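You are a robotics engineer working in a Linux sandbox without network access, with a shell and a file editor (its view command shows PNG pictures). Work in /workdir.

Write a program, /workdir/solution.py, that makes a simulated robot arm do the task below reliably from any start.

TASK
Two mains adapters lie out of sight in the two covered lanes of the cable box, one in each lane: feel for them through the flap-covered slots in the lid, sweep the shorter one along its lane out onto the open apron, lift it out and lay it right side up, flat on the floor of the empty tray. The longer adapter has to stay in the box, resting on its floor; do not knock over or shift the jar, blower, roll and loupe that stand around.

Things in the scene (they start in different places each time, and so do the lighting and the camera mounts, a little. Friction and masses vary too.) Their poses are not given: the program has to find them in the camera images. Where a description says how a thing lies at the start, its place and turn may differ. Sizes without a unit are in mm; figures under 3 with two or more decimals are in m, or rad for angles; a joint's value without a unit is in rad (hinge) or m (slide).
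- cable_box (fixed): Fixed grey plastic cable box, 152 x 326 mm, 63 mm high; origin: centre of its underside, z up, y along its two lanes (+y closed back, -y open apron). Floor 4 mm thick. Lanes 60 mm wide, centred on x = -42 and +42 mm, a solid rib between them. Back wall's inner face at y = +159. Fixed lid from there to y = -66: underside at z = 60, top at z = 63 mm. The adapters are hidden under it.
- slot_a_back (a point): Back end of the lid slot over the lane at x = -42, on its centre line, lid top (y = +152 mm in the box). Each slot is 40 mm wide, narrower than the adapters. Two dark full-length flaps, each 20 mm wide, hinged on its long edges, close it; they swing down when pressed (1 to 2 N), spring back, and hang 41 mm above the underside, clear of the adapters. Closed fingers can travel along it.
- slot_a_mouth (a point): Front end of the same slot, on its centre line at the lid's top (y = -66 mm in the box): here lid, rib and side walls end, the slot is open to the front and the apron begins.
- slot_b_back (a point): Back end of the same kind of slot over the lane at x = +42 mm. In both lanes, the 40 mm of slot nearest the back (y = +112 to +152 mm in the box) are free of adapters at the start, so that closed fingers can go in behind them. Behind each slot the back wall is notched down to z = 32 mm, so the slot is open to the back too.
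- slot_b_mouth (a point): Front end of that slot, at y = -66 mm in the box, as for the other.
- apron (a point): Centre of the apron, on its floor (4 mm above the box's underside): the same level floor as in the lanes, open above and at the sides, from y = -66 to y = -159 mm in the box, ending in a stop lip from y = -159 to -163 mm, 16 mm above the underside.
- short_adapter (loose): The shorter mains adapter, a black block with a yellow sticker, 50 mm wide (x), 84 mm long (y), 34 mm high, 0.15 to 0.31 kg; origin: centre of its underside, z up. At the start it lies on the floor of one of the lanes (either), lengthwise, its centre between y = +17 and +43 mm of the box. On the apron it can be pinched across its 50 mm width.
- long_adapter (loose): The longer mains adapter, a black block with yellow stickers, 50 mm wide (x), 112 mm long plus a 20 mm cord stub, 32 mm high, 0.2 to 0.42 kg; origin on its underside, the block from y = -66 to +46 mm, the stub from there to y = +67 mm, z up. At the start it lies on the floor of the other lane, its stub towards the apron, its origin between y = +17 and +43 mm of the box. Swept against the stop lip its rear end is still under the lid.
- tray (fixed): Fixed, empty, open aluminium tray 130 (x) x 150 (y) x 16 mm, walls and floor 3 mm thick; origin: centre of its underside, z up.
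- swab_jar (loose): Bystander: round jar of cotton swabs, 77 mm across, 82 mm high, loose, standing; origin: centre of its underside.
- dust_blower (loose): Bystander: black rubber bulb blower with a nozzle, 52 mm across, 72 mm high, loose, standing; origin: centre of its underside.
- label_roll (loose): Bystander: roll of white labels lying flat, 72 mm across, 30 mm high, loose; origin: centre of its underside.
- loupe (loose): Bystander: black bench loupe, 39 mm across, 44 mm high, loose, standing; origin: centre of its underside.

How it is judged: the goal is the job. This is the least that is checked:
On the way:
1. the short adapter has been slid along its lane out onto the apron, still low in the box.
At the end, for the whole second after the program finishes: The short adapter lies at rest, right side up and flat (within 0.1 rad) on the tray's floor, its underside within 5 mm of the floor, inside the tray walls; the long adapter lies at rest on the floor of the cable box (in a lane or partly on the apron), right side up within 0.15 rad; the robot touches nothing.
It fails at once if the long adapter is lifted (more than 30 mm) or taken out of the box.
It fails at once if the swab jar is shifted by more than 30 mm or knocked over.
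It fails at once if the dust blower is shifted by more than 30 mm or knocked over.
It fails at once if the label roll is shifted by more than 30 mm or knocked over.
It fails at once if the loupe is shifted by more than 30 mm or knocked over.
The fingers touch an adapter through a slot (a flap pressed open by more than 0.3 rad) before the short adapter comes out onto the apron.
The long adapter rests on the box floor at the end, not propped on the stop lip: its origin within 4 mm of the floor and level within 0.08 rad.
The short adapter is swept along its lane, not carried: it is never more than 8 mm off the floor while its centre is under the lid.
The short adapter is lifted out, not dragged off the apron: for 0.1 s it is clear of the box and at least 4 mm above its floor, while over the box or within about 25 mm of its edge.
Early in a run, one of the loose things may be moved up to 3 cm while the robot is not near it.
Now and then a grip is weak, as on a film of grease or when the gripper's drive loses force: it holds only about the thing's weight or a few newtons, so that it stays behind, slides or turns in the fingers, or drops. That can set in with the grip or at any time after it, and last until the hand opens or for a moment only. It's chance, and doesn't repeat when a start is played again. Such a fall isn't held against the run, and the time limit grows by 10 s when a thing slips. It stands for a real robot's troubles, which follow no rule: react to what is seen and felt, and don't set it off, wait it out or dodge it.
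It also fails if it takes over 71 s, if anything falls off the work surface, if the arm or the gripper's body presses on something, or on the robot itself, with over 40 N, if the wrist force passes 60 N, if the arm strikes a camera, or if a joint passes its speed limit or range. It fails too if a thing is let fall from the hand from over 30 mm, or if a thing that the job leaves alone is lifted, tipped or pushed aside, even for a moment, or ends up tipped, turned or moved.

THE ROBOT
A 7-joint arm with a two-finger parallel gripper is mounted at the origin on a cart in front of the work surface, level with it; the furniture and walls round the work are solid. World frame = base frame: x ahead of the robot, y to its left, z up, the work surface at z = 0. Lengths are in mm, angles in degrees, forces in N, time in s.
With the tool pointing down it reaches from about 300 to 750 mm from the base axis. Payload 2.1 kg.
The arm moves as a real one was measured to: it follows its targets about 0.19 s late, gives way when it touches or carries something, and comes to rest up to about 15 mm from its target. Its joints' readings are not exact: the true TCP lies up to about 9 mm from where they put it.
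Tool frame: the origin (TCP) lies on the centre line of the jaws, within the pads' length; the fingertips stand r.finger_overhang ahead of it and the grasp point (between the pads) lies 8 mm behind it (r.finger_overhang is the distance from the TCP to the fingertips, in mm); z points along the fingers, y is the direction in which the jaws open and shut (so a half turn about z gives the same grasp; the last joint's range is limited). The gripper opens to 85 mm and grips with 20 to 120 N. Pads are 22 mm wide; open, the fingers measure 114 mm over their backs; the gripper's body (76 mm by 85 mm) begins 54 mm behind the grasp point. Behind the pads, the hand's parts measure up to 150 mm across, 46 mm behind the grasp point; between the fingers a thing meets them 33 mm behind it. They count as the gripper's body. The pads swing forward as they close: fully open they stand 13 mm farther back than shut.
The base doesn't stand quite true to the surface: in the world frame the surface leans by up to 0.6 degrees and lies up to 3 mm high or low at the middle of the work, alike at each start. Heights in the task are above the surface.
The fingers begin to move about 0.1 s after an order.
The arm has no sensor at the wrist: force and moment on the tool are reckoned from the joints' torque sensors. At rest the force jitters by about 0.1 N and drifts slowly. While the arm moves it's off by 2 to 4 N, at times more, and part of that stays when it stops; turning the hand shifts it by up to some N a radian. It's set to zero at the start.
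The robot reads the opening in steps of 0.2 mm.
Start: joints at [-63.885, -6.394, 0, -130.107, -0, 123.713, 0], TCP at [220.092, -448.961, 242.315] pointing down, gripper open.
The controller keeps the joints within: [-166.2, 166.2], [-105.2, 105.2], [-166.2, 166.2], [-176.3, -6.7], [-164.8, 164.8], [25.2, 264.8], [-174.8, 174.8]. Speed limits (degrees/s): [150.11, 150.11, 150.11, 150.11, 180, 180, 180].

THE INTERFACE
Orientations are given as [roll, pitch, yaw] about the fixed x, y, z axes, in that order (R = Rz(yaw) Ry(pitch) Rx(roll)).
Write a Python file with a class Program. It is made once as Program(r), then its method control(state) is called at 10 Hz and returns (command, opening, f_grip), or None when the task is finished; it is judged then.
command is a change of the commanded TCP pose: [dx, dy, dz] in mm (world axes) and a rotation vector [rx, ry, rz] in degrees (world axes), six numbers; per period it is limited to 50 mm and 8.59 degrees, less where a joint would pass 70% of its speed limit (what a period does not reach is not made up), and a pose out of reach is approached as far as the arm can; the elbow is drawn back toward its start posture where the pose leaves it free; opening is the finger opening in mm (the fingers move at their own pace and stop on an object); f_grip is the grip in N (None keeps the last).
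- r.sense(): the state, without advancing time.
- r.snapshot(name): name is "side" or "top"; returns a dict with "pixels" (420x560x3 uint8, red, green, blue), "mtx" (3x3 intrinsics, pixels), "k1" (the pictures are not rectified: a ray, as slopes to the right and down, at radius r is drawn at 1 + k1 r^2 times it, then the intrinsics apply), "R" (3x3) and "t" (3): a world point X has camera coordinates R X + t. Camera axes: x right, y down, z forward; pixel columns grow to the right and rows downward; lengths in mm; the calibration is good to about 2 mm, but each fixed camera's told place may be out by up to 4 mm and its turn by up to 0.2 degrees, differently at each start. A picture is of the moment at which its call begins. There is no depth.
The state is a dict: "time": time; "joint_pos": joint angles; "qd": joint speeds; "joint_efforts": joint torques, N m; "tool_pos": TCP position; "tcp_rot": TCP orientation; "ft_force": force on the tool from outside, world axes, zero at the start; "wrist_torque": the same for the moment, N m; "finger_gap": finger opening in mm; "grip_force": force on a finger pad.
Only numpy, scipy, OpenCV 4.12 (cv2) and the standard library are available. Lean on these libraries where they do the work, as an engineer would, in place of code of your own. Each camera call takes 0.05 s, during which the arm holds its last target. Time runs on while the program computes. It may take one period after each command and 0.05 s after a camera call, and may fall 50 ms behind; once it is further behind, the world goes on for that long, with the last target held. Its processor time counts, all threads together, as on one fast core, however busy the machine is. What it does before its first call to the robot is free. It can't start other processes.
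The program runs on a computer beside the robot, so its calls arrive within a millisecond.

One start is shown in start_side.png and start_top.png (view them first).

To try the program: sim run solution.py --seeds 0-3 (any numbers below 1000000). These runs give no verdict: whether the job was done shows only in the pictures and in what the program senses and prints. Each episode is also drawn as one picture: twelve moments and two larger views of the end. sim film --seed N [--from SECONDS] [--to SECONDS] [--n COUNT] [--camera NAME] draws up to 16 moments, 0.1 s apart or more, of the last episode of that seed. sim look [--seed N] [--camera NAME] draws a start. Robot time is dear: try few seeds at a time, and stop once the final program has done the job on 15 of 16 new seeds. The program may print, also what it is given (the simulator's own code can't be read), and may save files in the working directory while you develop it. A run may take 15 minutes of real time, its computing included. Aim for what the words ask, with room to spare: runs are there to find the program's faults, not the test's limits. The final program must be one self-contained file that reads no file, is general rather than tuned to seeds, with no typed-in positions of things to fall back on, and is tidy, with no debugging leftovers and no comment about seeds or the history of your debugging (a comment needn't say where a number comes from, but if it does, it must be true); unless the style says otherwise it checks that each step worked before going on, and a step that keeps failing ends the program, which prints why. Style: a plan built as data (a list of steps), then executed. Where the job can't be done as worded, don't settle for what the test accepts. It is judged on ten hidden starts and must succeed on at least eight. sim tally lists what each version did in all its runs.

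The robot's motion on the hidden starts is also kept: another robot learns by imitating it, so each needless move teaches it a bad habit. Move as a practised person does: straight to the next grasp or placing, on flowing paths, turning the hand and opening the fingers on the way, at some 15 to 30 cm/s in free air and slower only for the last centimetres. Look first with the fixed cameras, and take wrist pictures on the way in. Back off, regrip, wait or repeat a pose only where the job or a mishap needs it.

View /workdir/start_side.png

View /workdir/start_top.png

```bash
cd /workdir; ls -la; sim --help; sim run --help; sim look --help; sim film --help; nproc; python3 -V
```

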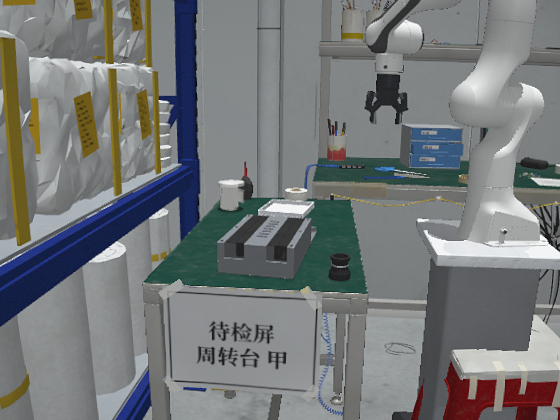

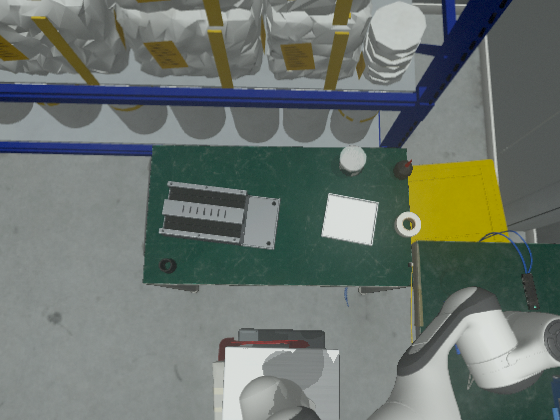

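```text
total 644
drwxr-xr-x  3 agent agent   4096 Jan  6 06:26 .
drwxr-xr-x 23 root  root    4096 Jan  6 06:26 ..
drwxr-xr-x  2 agent agent   4096 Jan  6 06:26 pics
-rw-r--r--  1 agent agent 325637 Jan  1  1970 start_side.png
-rw-r--r--  1 agent agent 319467 Jan  1  1970 start_top.png
usage: sim [-h] {run,look,film,tally} ...

positional arguments:
  {run,look,film,tally}

options:
  -h, --help            show this help message and exit
usage: sim run [-h] [--seeds SEEDS] [--film] program

positional arguments:
  program

options:
  -h, --help     show this help message and exit
  --seeds SEEDS
  --film
usage: sim look [-h] [--seed SEED] [--camera CAMERA]

options:
  -h, --help       show this help message and exit
  --seed SEED
  --camera CAMERA
usage: sim film [-h] [--seed SEED] [--from START] [--to STOP] [--n N]
                [--camera CAMERA]

options:
  -h, --help       show this help message and exit
  --seed SEED
  --from START
  --to STOP
  --n N
  --camera CAMERA
4
Python 3.13.15
```

```bash
cd /workdir; mkdir -p dev; cat > dev/cap.py <<'E'
import numpy as np, pickle, os, glob
class Program:
    def __init__(s,r):
        s.r=r
        d={n:r.snapshot(n) for n in ('top','side')}
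        d['state']=r.sense()
        k=len(glob.glob('/workdir/dev/cap_*.pkl'))
        import time
        pickle.dump(d,open('/workdir/dev/cap_%d.pkl'%k,'wb'))
        print(k,r.finger_overhang,[a for a in dir(r) if a[0]!='_'],d['state'])
        for n in ('top','side'): print(n,{k:v for k,v in d[n].items() if k!='pixels'})
    def control(s,st): return None
E
time sim run dev/cap.py --seeds 0-0; ls . dev pics; sim look --seed 1; sim tally
```

```text
seed 0: ran (1.4 s)
  peaks (forces smoothed over 0.04 s; joint_speed as a share of its limit): {'wrist_N': 0.05, 'joint_speed': 0.0}
  printed:
    0 11.0 ['PlanningError', 'finger_overhang', 'sense', 'snapshot'] {'time': 0.1, 'joint_pos': array([-6.38846469e+01, -6.26155077e+00, -2.82860935e-05, -1.30120984e+02,
            2.72108236e-04,  1.23722717e+02,  1.72479679e-04]), 'qd': array([ 0.12568362,  0.12743455, -0.18985135,  0.01622878,  0.20462854,
           -0.04902483, -0.09752606]), 'joint_efforts': array([  0.14766776, -26.91357055,   0.14446817,  23.23359317,
             0.6441973 ,   2.51356637,   0.10426916]), 'tool_pos': array([ 219.97653158, -448.72223562,  241.06386682]), 'tcp_rot': array([-1.79999771e+02,  1.36716491e-01, -6.38849986e+01]), 'ft_force': array([ 0.05372652, -0.04680886, -0.02402295]), 'wrist_torque': array([-0.00413866, -0.01695241, -0.0122829 ]), 'grip_force': 0.0, 'finger_gap': 85.491}
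    top {'mtx': array([[466.60698111,   0.        , 280.59215662],
           [  0.        , 466.60698111, 204.72296385],
           [  0.        ,   0.        ,   1.        ]]), 'k1': -0.010759755199849615, 'R': array([[-0.00294678, -0.9999939 ,  0.00187479],
           [-0.9796185 ,  0.00251018, -0.20085142],
           [ 0.20084549, -0.00242844, -0.97961992]]), 't': array([  24.50247405,  557.05682854, 1268.25599155])}
    side {'mtx': array([[526.33930762,   0.        , 277.72541802],
           [  0.        , 526.33930762, 207.10140246],
           [  0.        ,   0.        ,   1.        ]]), 'k1': -0.13424738366752478, 'R': array([[-0.99022567, -0.13931035, -0.00676386],
           [-0.02414749,  0.21900105, -0.97542577],
           [ 0.1373682 , -0.96572831, -0.22022445]]), 't': array([ 532.00845462,   80.53732067, 1272.18583995])}
1 run
.:
dev
pics
start_side.png
start_top.png

dev:
cap.py
cap_0.pkl

pics:
picture: /workdir/pics/look_1.png
version 1, dev/cap.py: 1 runs, on seeds 0; peak wrist force 0 N, highest fall 0 mm, largest shift of a thing to be left alone 0 mm
The program as it stands hasn't run.

real	0m5.192s
user	0m0.013s
sys	0m0.012s
```

```bash
cd /workdir; sim run dev/cap.py --seeds 1-11 | grep -c ran; ls dev pics; cat > dev/view.py <<'E'
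import numpy as np,pickle,cv2,glob
def ortho(s,z,x0=250,x1=750,y0=-450,y1=450,sc=1.0):
    xs=np.arange(x1,x0,-1/sc);ys=np.arange(y1,y0,-1/sc)
    X,Y=np.meshgrid(xs,ys,indexing='ij')
    P=np.stack([X,Y,np.full_like(X,z)],-1)@s['R'].T+s['t']
    u=P[...,:2]/P[...,2:];u=u*(1+s['k1']*(u**2).sum(-1,keepdims=True))
    K=s['mtx'];return cv2.remap(s['pixels'],(u[...,0]*K[0,0]+K[0,2]).astype('f4'),(u[...,1]*K[1,1]+K[1,2]).astype('f4'),cv2.INTER_CUBIC)
if __name__=='__main__':
  ims=[ortho(pickle.load(open(f'dev/cap_{i}.pkl','rb'))['top'],0,sc=.7) for i in range(12)]
  cv2.imwrite('dev/m.png',np.vstack([np.hstack(ims[i:i+3]) for i in range(0,12,3)])[...,::-1])
  d=pickle.load(open('dev/cap_0.pkl','rb'))
  a=cv2.resize(d['top']['pixels'][135:295,135:435],None,fx=5,fy=5,interpolation=cv2.INTER_CUBIC)
  b=cv2.resize(d['side']['pixels'][150:310,110:410],None,fx=5,fy=5,interpolation=cv2.INTER_CUBIC)
  cv2.imwrite('dev/z.png',np.vstack([a,b])[...,::-1])
E
python3 dev/view.py
```

View /workdir/dev/m.png

View /workdir/dev/z.png

```text
11
dev:
cap.py
cap_0.pkl
cap_1.pkl
cap_10.pkl
cap_11.pkl
cap_2.pkl
cap_3.pkl
cap_4.pkl
cap_5.pkl
cap_6.pkl
cap_7.pkl
cap_8.pkl
cap_9.pkl

pics:
look_1.png
```

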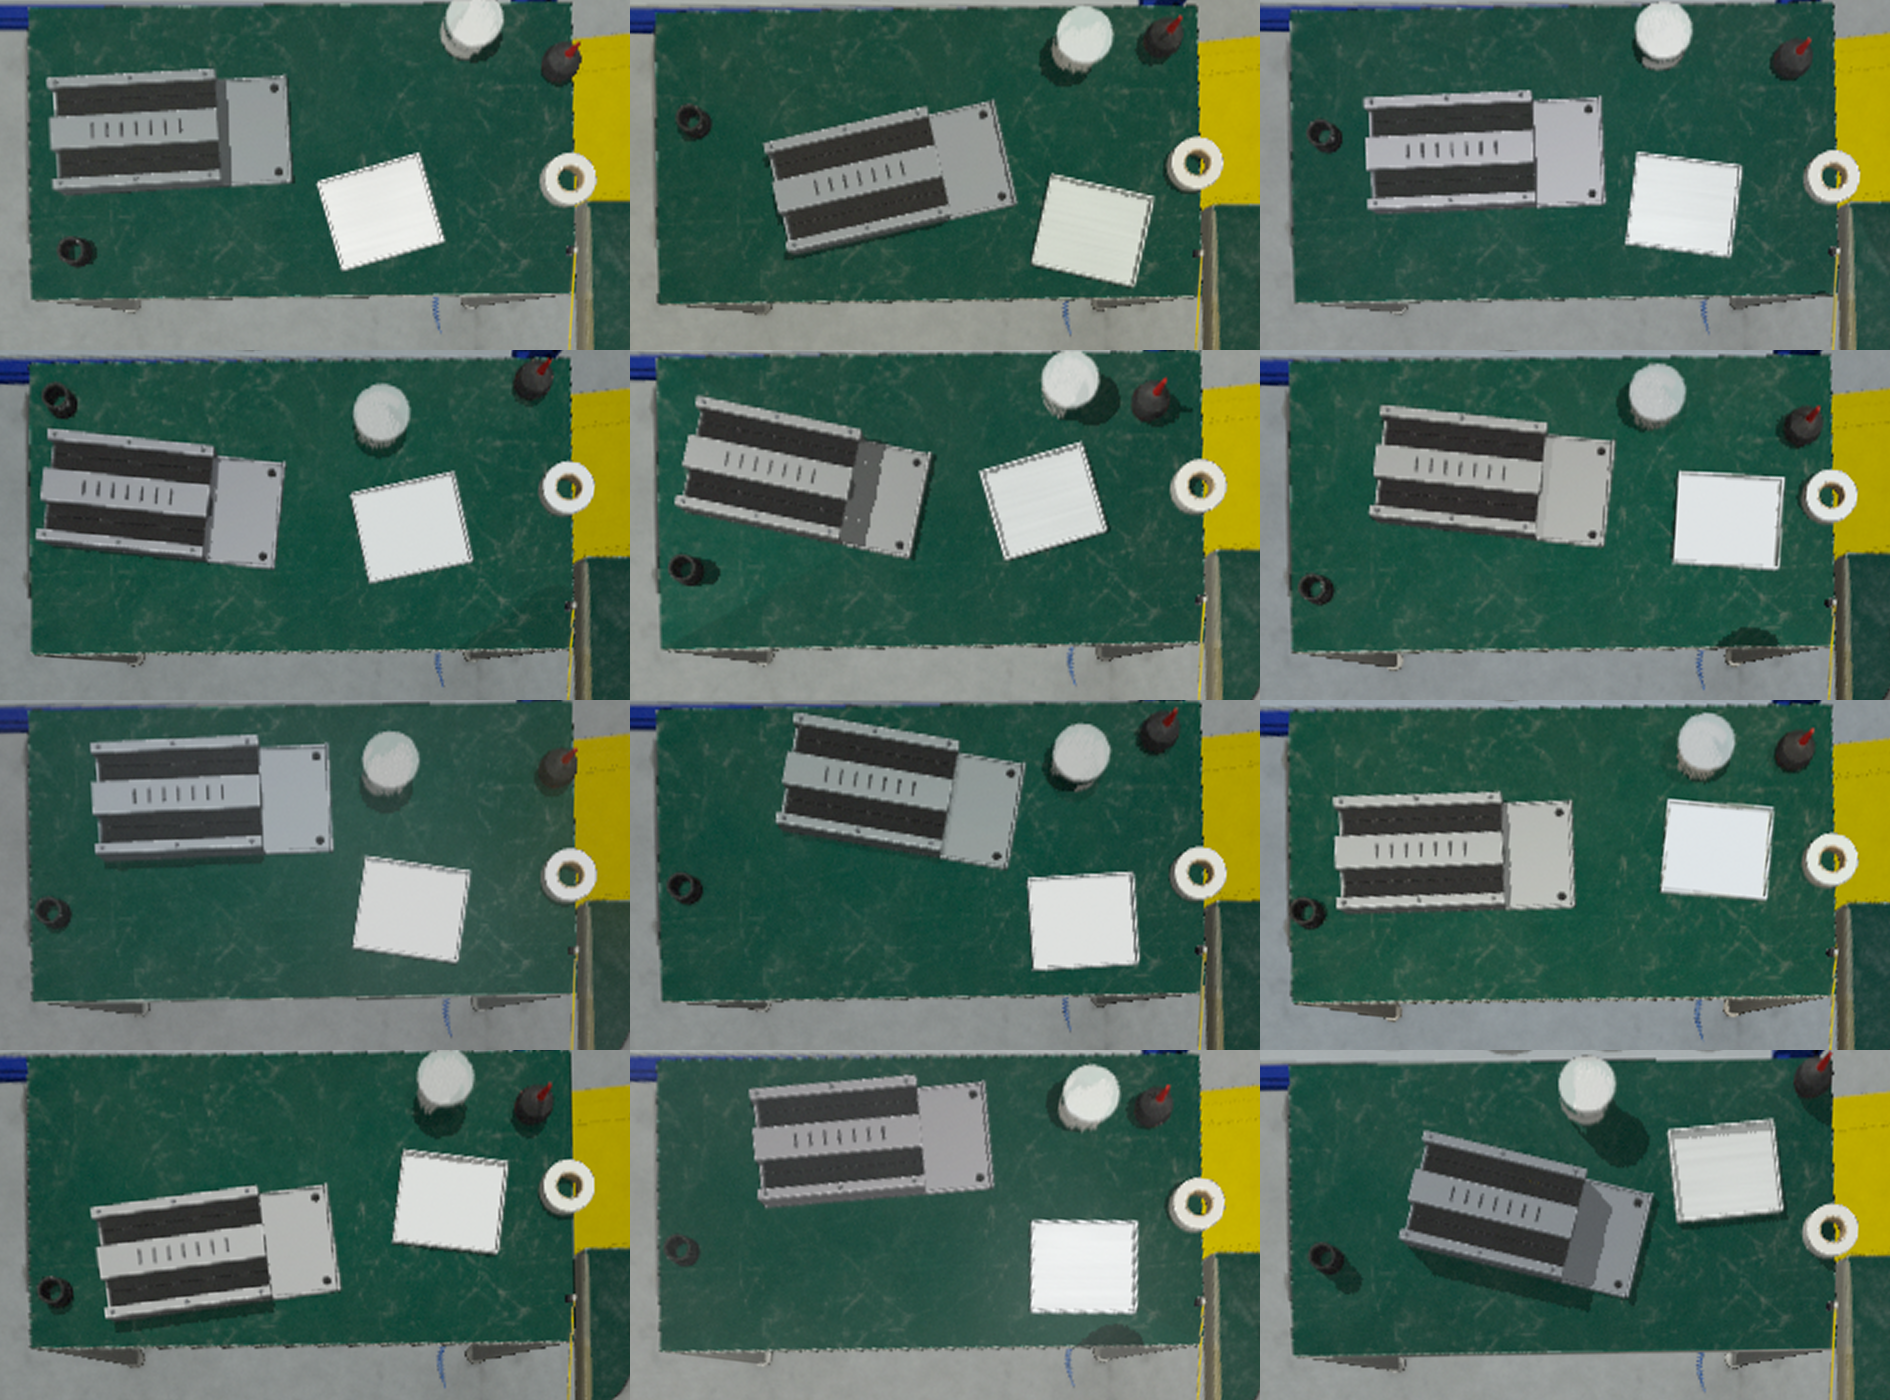

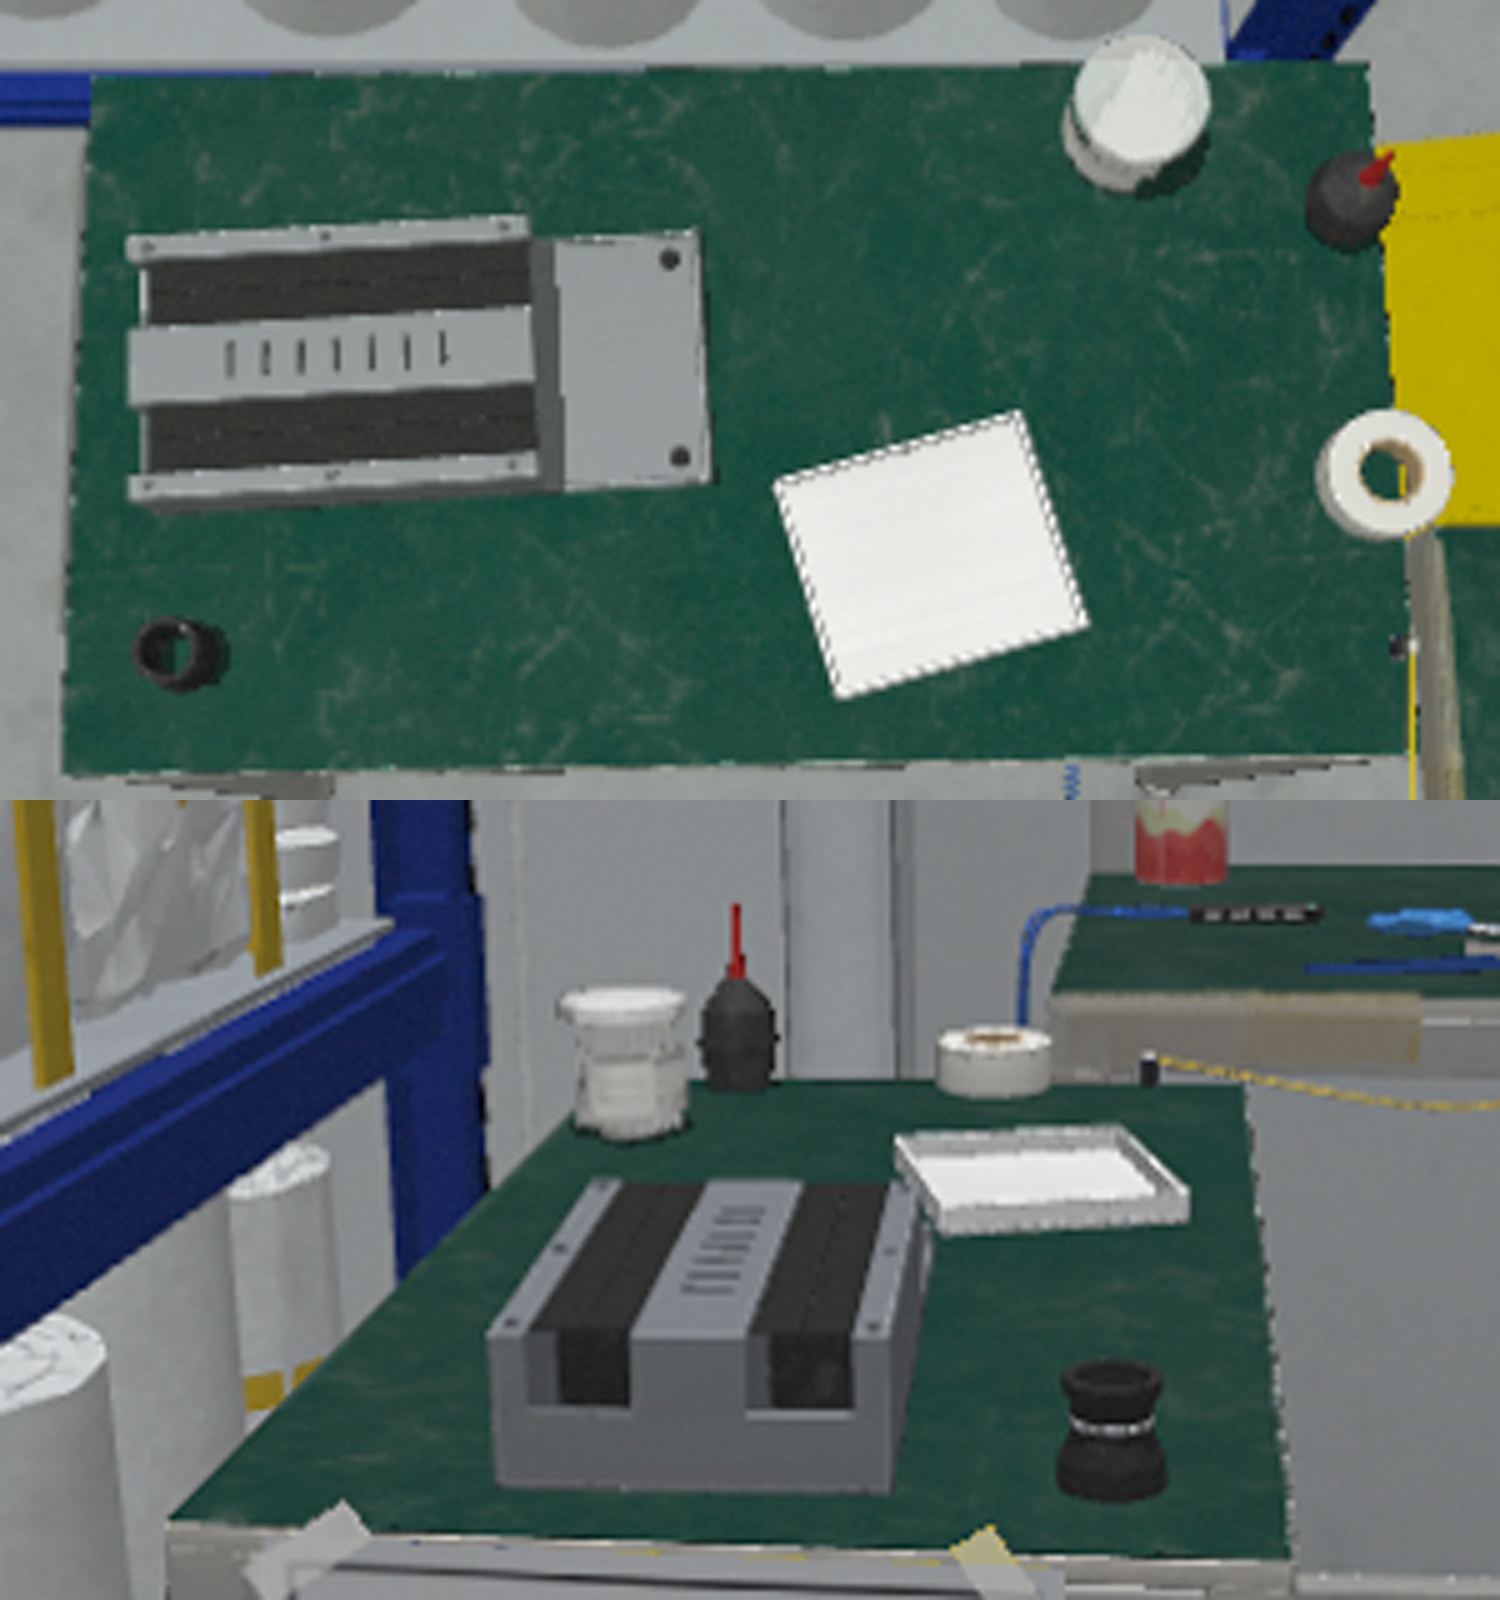

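```bash
cd /workdir; cat > dev/per.py <<'E'
import numpy as np, cv2
from scipy import ndimage, optimize
from scipy.spatial.transform import Rotation
cv2.setNumThreads(1)
LID_Z=63.
class Frame:
    def __init__(s,x,y,yaw,z=0.):
        s.origin=np.array([x,y,z]); s.yaw=yaw
        c,n=np.cos(np.radians(yaw)),np.sin(np.radians(yaw))
        s.axes=np.array([[c,-n,0],[n,c,0],[0,0,1.]])
    def world(s,p): return np.asarray(p,float)@s.axes.T+s.origin
    def local(s,p): return (np.asarray(p,float)-s.origin)@s.axes
class Picture:
    def __init__(s,shot):
        s.rgb=shot['pixels'].astype('f4'); s.K,s.k1,s.R,s.t=shot['mtx'],shot['k1'],shot['R'],shot['t']
        s.white=s.rgb.min(2); s.eye=-s.R.T@s.t
    def project(s,p):
        c=np.asarray(p)@s.R.T+s.t; u=c[...,:2]/c[...,2:]
        u=u*(1+s.k1*(u**2).sum(-1,keepdims=True))
        return u*np.diag(s.K)[:2]+s.K[:2,2]
    def sample(s,im,p):
        uv=s.project(p).astype('f4')
        return cv2.remap(im,uv[...,0],uv[...,1],cv2.INTER_LINEAR,borderMode=cv2.BORDER_REPLICATE)
def grid(xs,ys,z):
    X,Y=np.meshgrid(xs,ys,indexing='ij'); return np.stack([X,Y,np.full(X.shape,float(z))],-1)
def match(pic,im,z,rects,yaws,step=4.):
    xs,ys=np.arange(150,860,step),np.arange(-580,580,step)
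    plan=pic.sample(im,grid(xs,ys,z)); best=(-1,)
    for yaw in yaws:
        f=Frame(0,0,yaw)
        polys=[f.world([[a,c,0],[b,c,0],[b,d,0],[a,d,0]])[:,:2]/step for a,b,c,d,_ in rects]
        h=np.ceil(np.abs(np.vstack(polys)).max(0)).astype(int)
        T=np.full(2*h+1,np.nan,'f4')
        for p,r in zip(polys,rects): cv2.fillConvexPoly(T,np.round((p+h)[:,::-1]*16).astype('i4'),r[4],shift=4)
        T=np.nan_to_num(T-np.nanmean(T))
        sc=cv2.matchTemplate(plan,T/np.abs(T).sum()*2,cv2.TM_CCORR)
        _,v,_,(j,i)=cv2.minMaxLoc(sc)
        if v>best[0]: best=(v,xs[i+h[0]],ys[j+h[1]],yaw)
    return best
BOX=[(-90,90,-175,175,0),(-76,76,-163,163,1),(-62,-22,-66,152,0),(22,62,-66,152,0)]
TRAY=[(-85,85,-95,95,0),(-65,65,-75,75,1)]
def edges_fit(pic,im,edges,pose,free_z=False):
    pts=np.vstack([np.linspace(a,b,n) for a,b,_,n in edges]); nrm=np.vstack([np.tile(v,(n,1)) for _,_,v,n in edges]).astype(float)
    pose=np.array(pose,float)
    for reach in (8,4,4):
        f=Frame(*pose); d=np.linspace(-reach,reach,33)
        prof=pic.sample(im,f.world(pts[:,None]+d[:,None]*nrm[:,None]))
        g=np.clip(np.diff(prof,axis=1),0,None)**2+1e-6
        off=(g*(d[1:]+d[:-1])/2).sum(1)/g.sum(1)
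        seen=pic.project(f.world(pts+off[:,None]*nrm))
        tang=np.vstack([np.tile(np.subtract(b,a),(n,1)) for a,b,_,n in edges]).astype(float)
        t=pic.project(f.world(pts+tang*.01))-pic.project(f.world(pts)); t/=np.linalg.norm(t,axis=1,keepdims=True)
        n=t[:,::-1]*[1,-1]
        res=optimize.least_squares(lambda p:((pic.project(Frame(*p).world(pts))-seen)*n).sum(1),pose,loss='soft_l1',f_scale=.3)
        pose=res.x
    return pose,np.median(np.abs(res.fun))
E_LONG=[((x,-55,63),(x,145,63),(s,0,0),25) for x,s in((-62,-1),(-22,1),(22,-1),(62,1))]
E_BACK=[((a,163,63),(b,163,63),(0,-1,0),6) for a,b in((-18,18),(-73,-65),(65,73))]
E_MOUTH=[((a,-66,63),(b,-66,63),(0,-1,0),6) for a,b in((-58,-26),(26,58))]
E_LIP=[((-65,-163,16),(65,-163,16),(0,1,0),14)]
if __name__=='__main__':
    import pickle,time
    ims=[]
    for i in range(12):
        d=pickle.load(open(f'dev/cap_{i}.pkl','rb')); top,side=Picture(d['top']),Picture(d['side'])
        t=time.time()
        b=match(top,top.white,63,BOX,np.arange(-40,41,4.)); tr=match(top,top.white,16,TRAY,np.arange(-90,90,6.))
        t1=time.time()
        p,r=edges_fit(top,top.white,E_LONG+E_BACK+E_LIP,b[1:])
        p2,r2=edges_fit(top,top.white,E_LONG+E_BACK,b[1:])
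        p3,r3=edges_fit(top,top.white,E_LONG+E_LIP,b[1:])
        q,rq=edges_fit(side,side.white,E_LONG+E_BACK,p)
        print(i,np.round(b,1),np.round(tr,1),p.round(1),round(r,2),(p2-p3).round(1),(q-p).round(1),round(rq,2),round(t1-t,2),round(time.time()-t1,2),top.eye.round(),side.eye.round())
        row=[]
        for pic,pp in((top,p),(side,p)):
            c=pic.project(Frame(*pp).world([0,0,40])).astype(int)
            im=cv2.resize(pic.rgb[c[1]-45:c[1]+45,c[0]-75:c[0]+75].astype('u1'),None,fx=6,fy=6,interpolation=cv2.INTER_CUBIC)
            for a,bb,_,n in E_LONG+E_BACK+E_LIP+E_MOUTH:
                uv=((pic.project(Frame(*pp).world([a,bb]))-c+[75,45]+.5)*6-.5).astype(int)
                cv2.line(im,uv[0],uv[1],(255,0,0),1)
            row.append(im)
        ims.append(np.hstack(row))
    cv2.imwrite('dev/m.png',np.vstack([ims[i] for i in (1,4,11)])[...,::-1])
E
python3 dev/per.py
```

View /workdir/dev/m.png

```text
0 [ 72.3 550.  200.    0. ] [184.8 446.  -92.   18. ] [556.6 200.7   3.1] 0.15 [ 0.1 -0.2  0.1] [-6.4  1.   0.2] 0.37 0.05 0.03 [ 291.   26. 1354.] [ 354. 1285.  362.]
1 [ 84.4 494.   76.   12. ] [ 154.3  422.  -208.   -12. ] [496.5  74.   12.8] 0.13 [ 0.1 -0.8 -0.1] [ 1.7 -1.6  0. ] 0.1 0.04 0.02 [ 293.   15. 1351.] [ 372. 1290.  385.]
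2 [ 98. 522. 124.   0.] [ 175.6  458.  -152.    -6. ] [527.6 123.8   2.3] 0.15 [-0.1 -0.3 -0.1] [0.7 0.4 0.1] 0.08 0.04 0.02 [ 293.    8. 1373.] [ 354. 1281.  376.]
3 [ 85.3 526.  208.   -8. ] [ 170.7  494.  -136.    12. ] [530.4 212.1  -6.2] 0.17 [-0.2 -1.4 -0.1] [ 1.6 -3.1  0.5] 0.32 0.04 0.02 [ 295.   13. 1349.] [ 361. 1292.  386.]
4 [ 84.2 558.  192.  -12. ] [ 163.9  534.  -140.    18. ] [559.8 195.3 -11.7] 0.12 [0.1 0.5 0. ] [-7.5  3.2  0.4] 0.3 0.04 0.02 [ 278.    8. 1378.] [ 376. 1284.  380.]
5 [ 96.8 558.  112.   -8. ] [ 170.  506. -216.   -6.] [561.4 112.8  -6.2] 0.18 [-0.1 -1.2  0.1] [0.5 7.1 0.2] 0.17 0.04 0.02 [ 269.   14. 1378.] [ 384. 1280.  370.]
6 [ 79.8 598.  140.    0. ] [ 143.  450. -136.   -6.] [602.9 141.3   2.7] 0.17 [ 0.  -0.4 -0. ] [-3.1  8.3 -0.3] 0.09 0.04 0.02 [ 278.   -5. 1378.] [ 358. 1278.  385.]
7 [ 77.3 606.   60.  -12. ] [ 173.7  434.  -196.     6. ] [610.6  59.7  -9.8] 0.13 [-0.1 -0.3  0. ] [-1.3  6.4  0.2] 0.16 0.04 0.02 [ 295.   25. 1348.] [ 356. 1265.  355.]
8 [103.9 522.  164.    0. ] [ 172.6  534.  -200.    -6. ] [525.4 166.4   1.7] 0.14 [ 0.  -0.2  0. ] [ 1.1 -6.8  0. ] 0.11 0.04 0.02 [ 268.   21. 1368.] [ 383. 1294.  378.]
9 [105.3 458.  136.    8. ] [ 172.  530. -192.   -6.] [460.5 135.6   7.9] 0.15 [ 0.1 -0.4  0. ] [0.7 2.2 0.5] 0.41 0.04 0.02 [ 265.    8. 1374.] [ 373. 1265.  370.]
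10 [ 73.2 614.  100.    4. ] [ 162.1  438.  -196.     0. ] [614.4 100.2   4.9] 0.12 [ 0.  -0.5 -0. ] [-0.4 -4.1  0.1] 0.27 0.04 0.02 [ 282.   11. 1381.] [ 369. 1304.  361.]
11 [ 65.8 506.   68.  -16. ] [ 161.4  574.  -212.     6. ] [507.9  66.2 -13.5] 0.11 [-0.2 -0.8  0. ] [ 5.1 -1.1 -1.9] 0.2 0.04 0.02 [ 271.   12. 1349.] [ 359. 1283.  365.]
```

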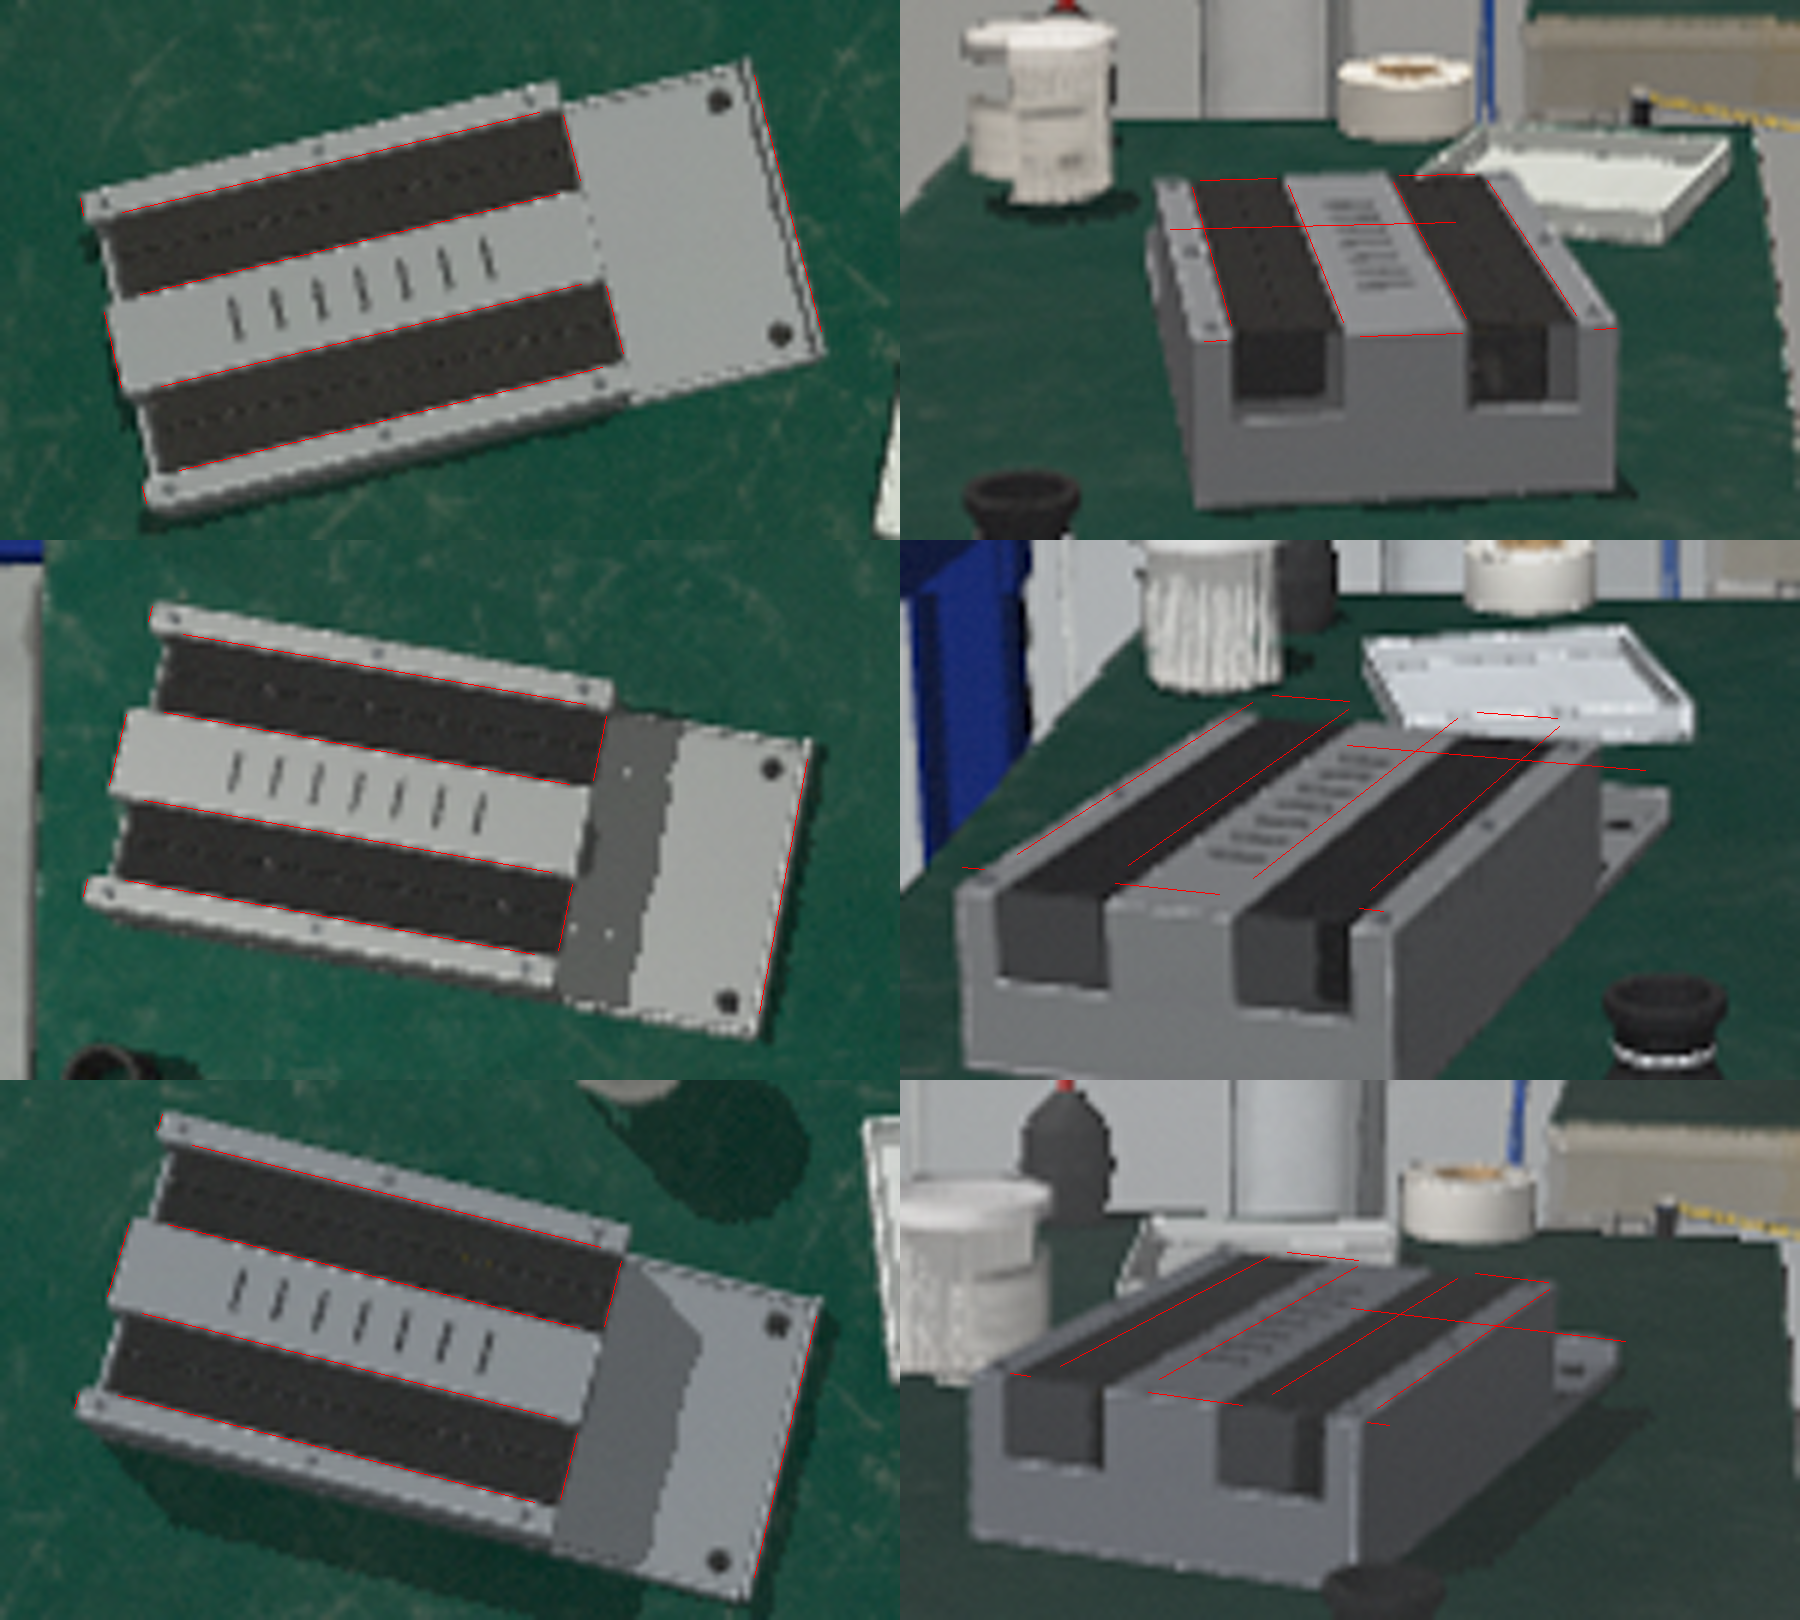

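```bash
cd /workdir; sed '/^if __name__/,$d' dev/per.py > dev/exp1.py; cat >> dev/exp1.py <<'E'
import pickle,glob
def down(yaw): return Rotation.from_euler('xyz',[180,0,yaw],degrees=True)
class Program:
    def __init__(s,r):
        s.r=r; s.shots=[]; s.log=[]; s.st=r.sense()
        s.snap('start'); top=Picture(s.shots[0][2])
        b=match(top,top.white,63,BOX,np.arange(-40,41,4.))
        s.pose,_=edges_fit(top,top.white,E_LONG+E_BACK+E_LIP,b[1:]); s.box=Frame(*s.pose)
        s.cmd=s.st['tool_pos'].copy(); s.cmd=np.array([220.092,-448.961,242.315]); s.yaw=-63.885; s.open=0; s.g=s.run()
    def snap(s,n): s.shots.append((n,s.r.sense(),s.r.snapshot('top'),s.r.snapshot('side')))
    def go(s,p,yaw,v,guard=None):
        a=s.cmd.copy(); y0=s.yaw; n=max(3,int(max(np.linalg.norm(p-a)/v,abs(yaw-y0)/50)*10)); f0=s.st['ft_force'].copy()
        for k in range(1,n+1):
            u=k/n; u=u*u*(3-2*u) if not guard else u
            q=a+(p-a)*u; y=y0+(yaw-y0)*u; d=np.r_[q-s.cmd,0,0,y-s.yaw]; s.cmd=q; s.yaw=y
            yield d
            if guard and np.linalg.norm(s.st['ft_force']-f0)>guard: print('guard',s.st['time'],s.box.local(s.st['tool_pos'])); return
    def wait(s,n):
        for _ in range(n): yield np.zeros(6)
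    def run(s):
        W=s.box.world; yaw=s.box.yaw
        yield from s.go(W([-42,130,150]),yaw,200); yield from s.wait(8); s.snap('hi')
        yield from s.go(W([-42,130,90]),yaw,100); yield from s.wait(6); s.snap('lo')
        e=s.box.local(s.st['tool_pos'])-[-42,130,90]; print('err',e)
        yield from s.go(W([-42,130,90]-e),yaw,100); yield from s.wait(6); s.snap('lo2')
        print('err2',s.box.local(s.st['tool_pos'])-[-42,130,90])
        yield from s.go(W([-42,130,33]-e),yaw,40,12); yield from s.wait(6); s.snap('in')
        z=s.box.local(s.cmd)[2]
        for y in (70,30,-10,-90):
            yield from s.go(W([-42-e[0],y,z]),yaw,50,14); s.snap('y%d'%y)
        yield from s.wait(6)
        yield from s.go(s.cmd+s.box.axes@[0,8,0],yaw,100)
        yield from s.go(s.cmd+[0,0,80],yaw,100); s.open=85
        yield from s.go(W([-42,-117,110]),yaw+90,100); yield from s.wait(5); s.snap('over')
        yield from s.go(W([-42,130,150]),yaw+90,200); yield from s.wait(3); s.snap('away')
    def control(s,st):
        s.st=st; s.log.append((st,s.cmd.copy(),s.yaw))
        d=next(s.g,None)
        if d is None:
            pickle.dump((s.pose,s.log,s.shots),open('/workdir/dev/e1_%d.pkl'%len(glob.glob('/workdir/dev/e1_*')),'wb')); return None
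        return d,s.open,40
E
sim run dev/exp1.py --seeds 1-1; ls pics; python3 -c "import matplotlib"
```

```text
seed 1: ran (20.5 s)
  peaks (forces smoothed over 0.04 s; joint_speed as a share of its limit): {'wrist_N': 32.8, 'joint_speed': 0.43}
  printed:
    err [-4.15981616 -0.47779774 -4.47405153]
    err2 [ 1.58722595 -0.56570091 -1.26178723]
    guard 13.4 [-42.48451944 -46.01343627  35.90858103]
seed 1 drawn, picture: /workdir/pics/film_13_1.png
1 run
film_13_1.png
look_1.png
Traceback (most recent call last):
  File "<string>", line 1, in <module>
    import matplotlib
ModuleNotFoundError: No module named 'matplotlib'
```

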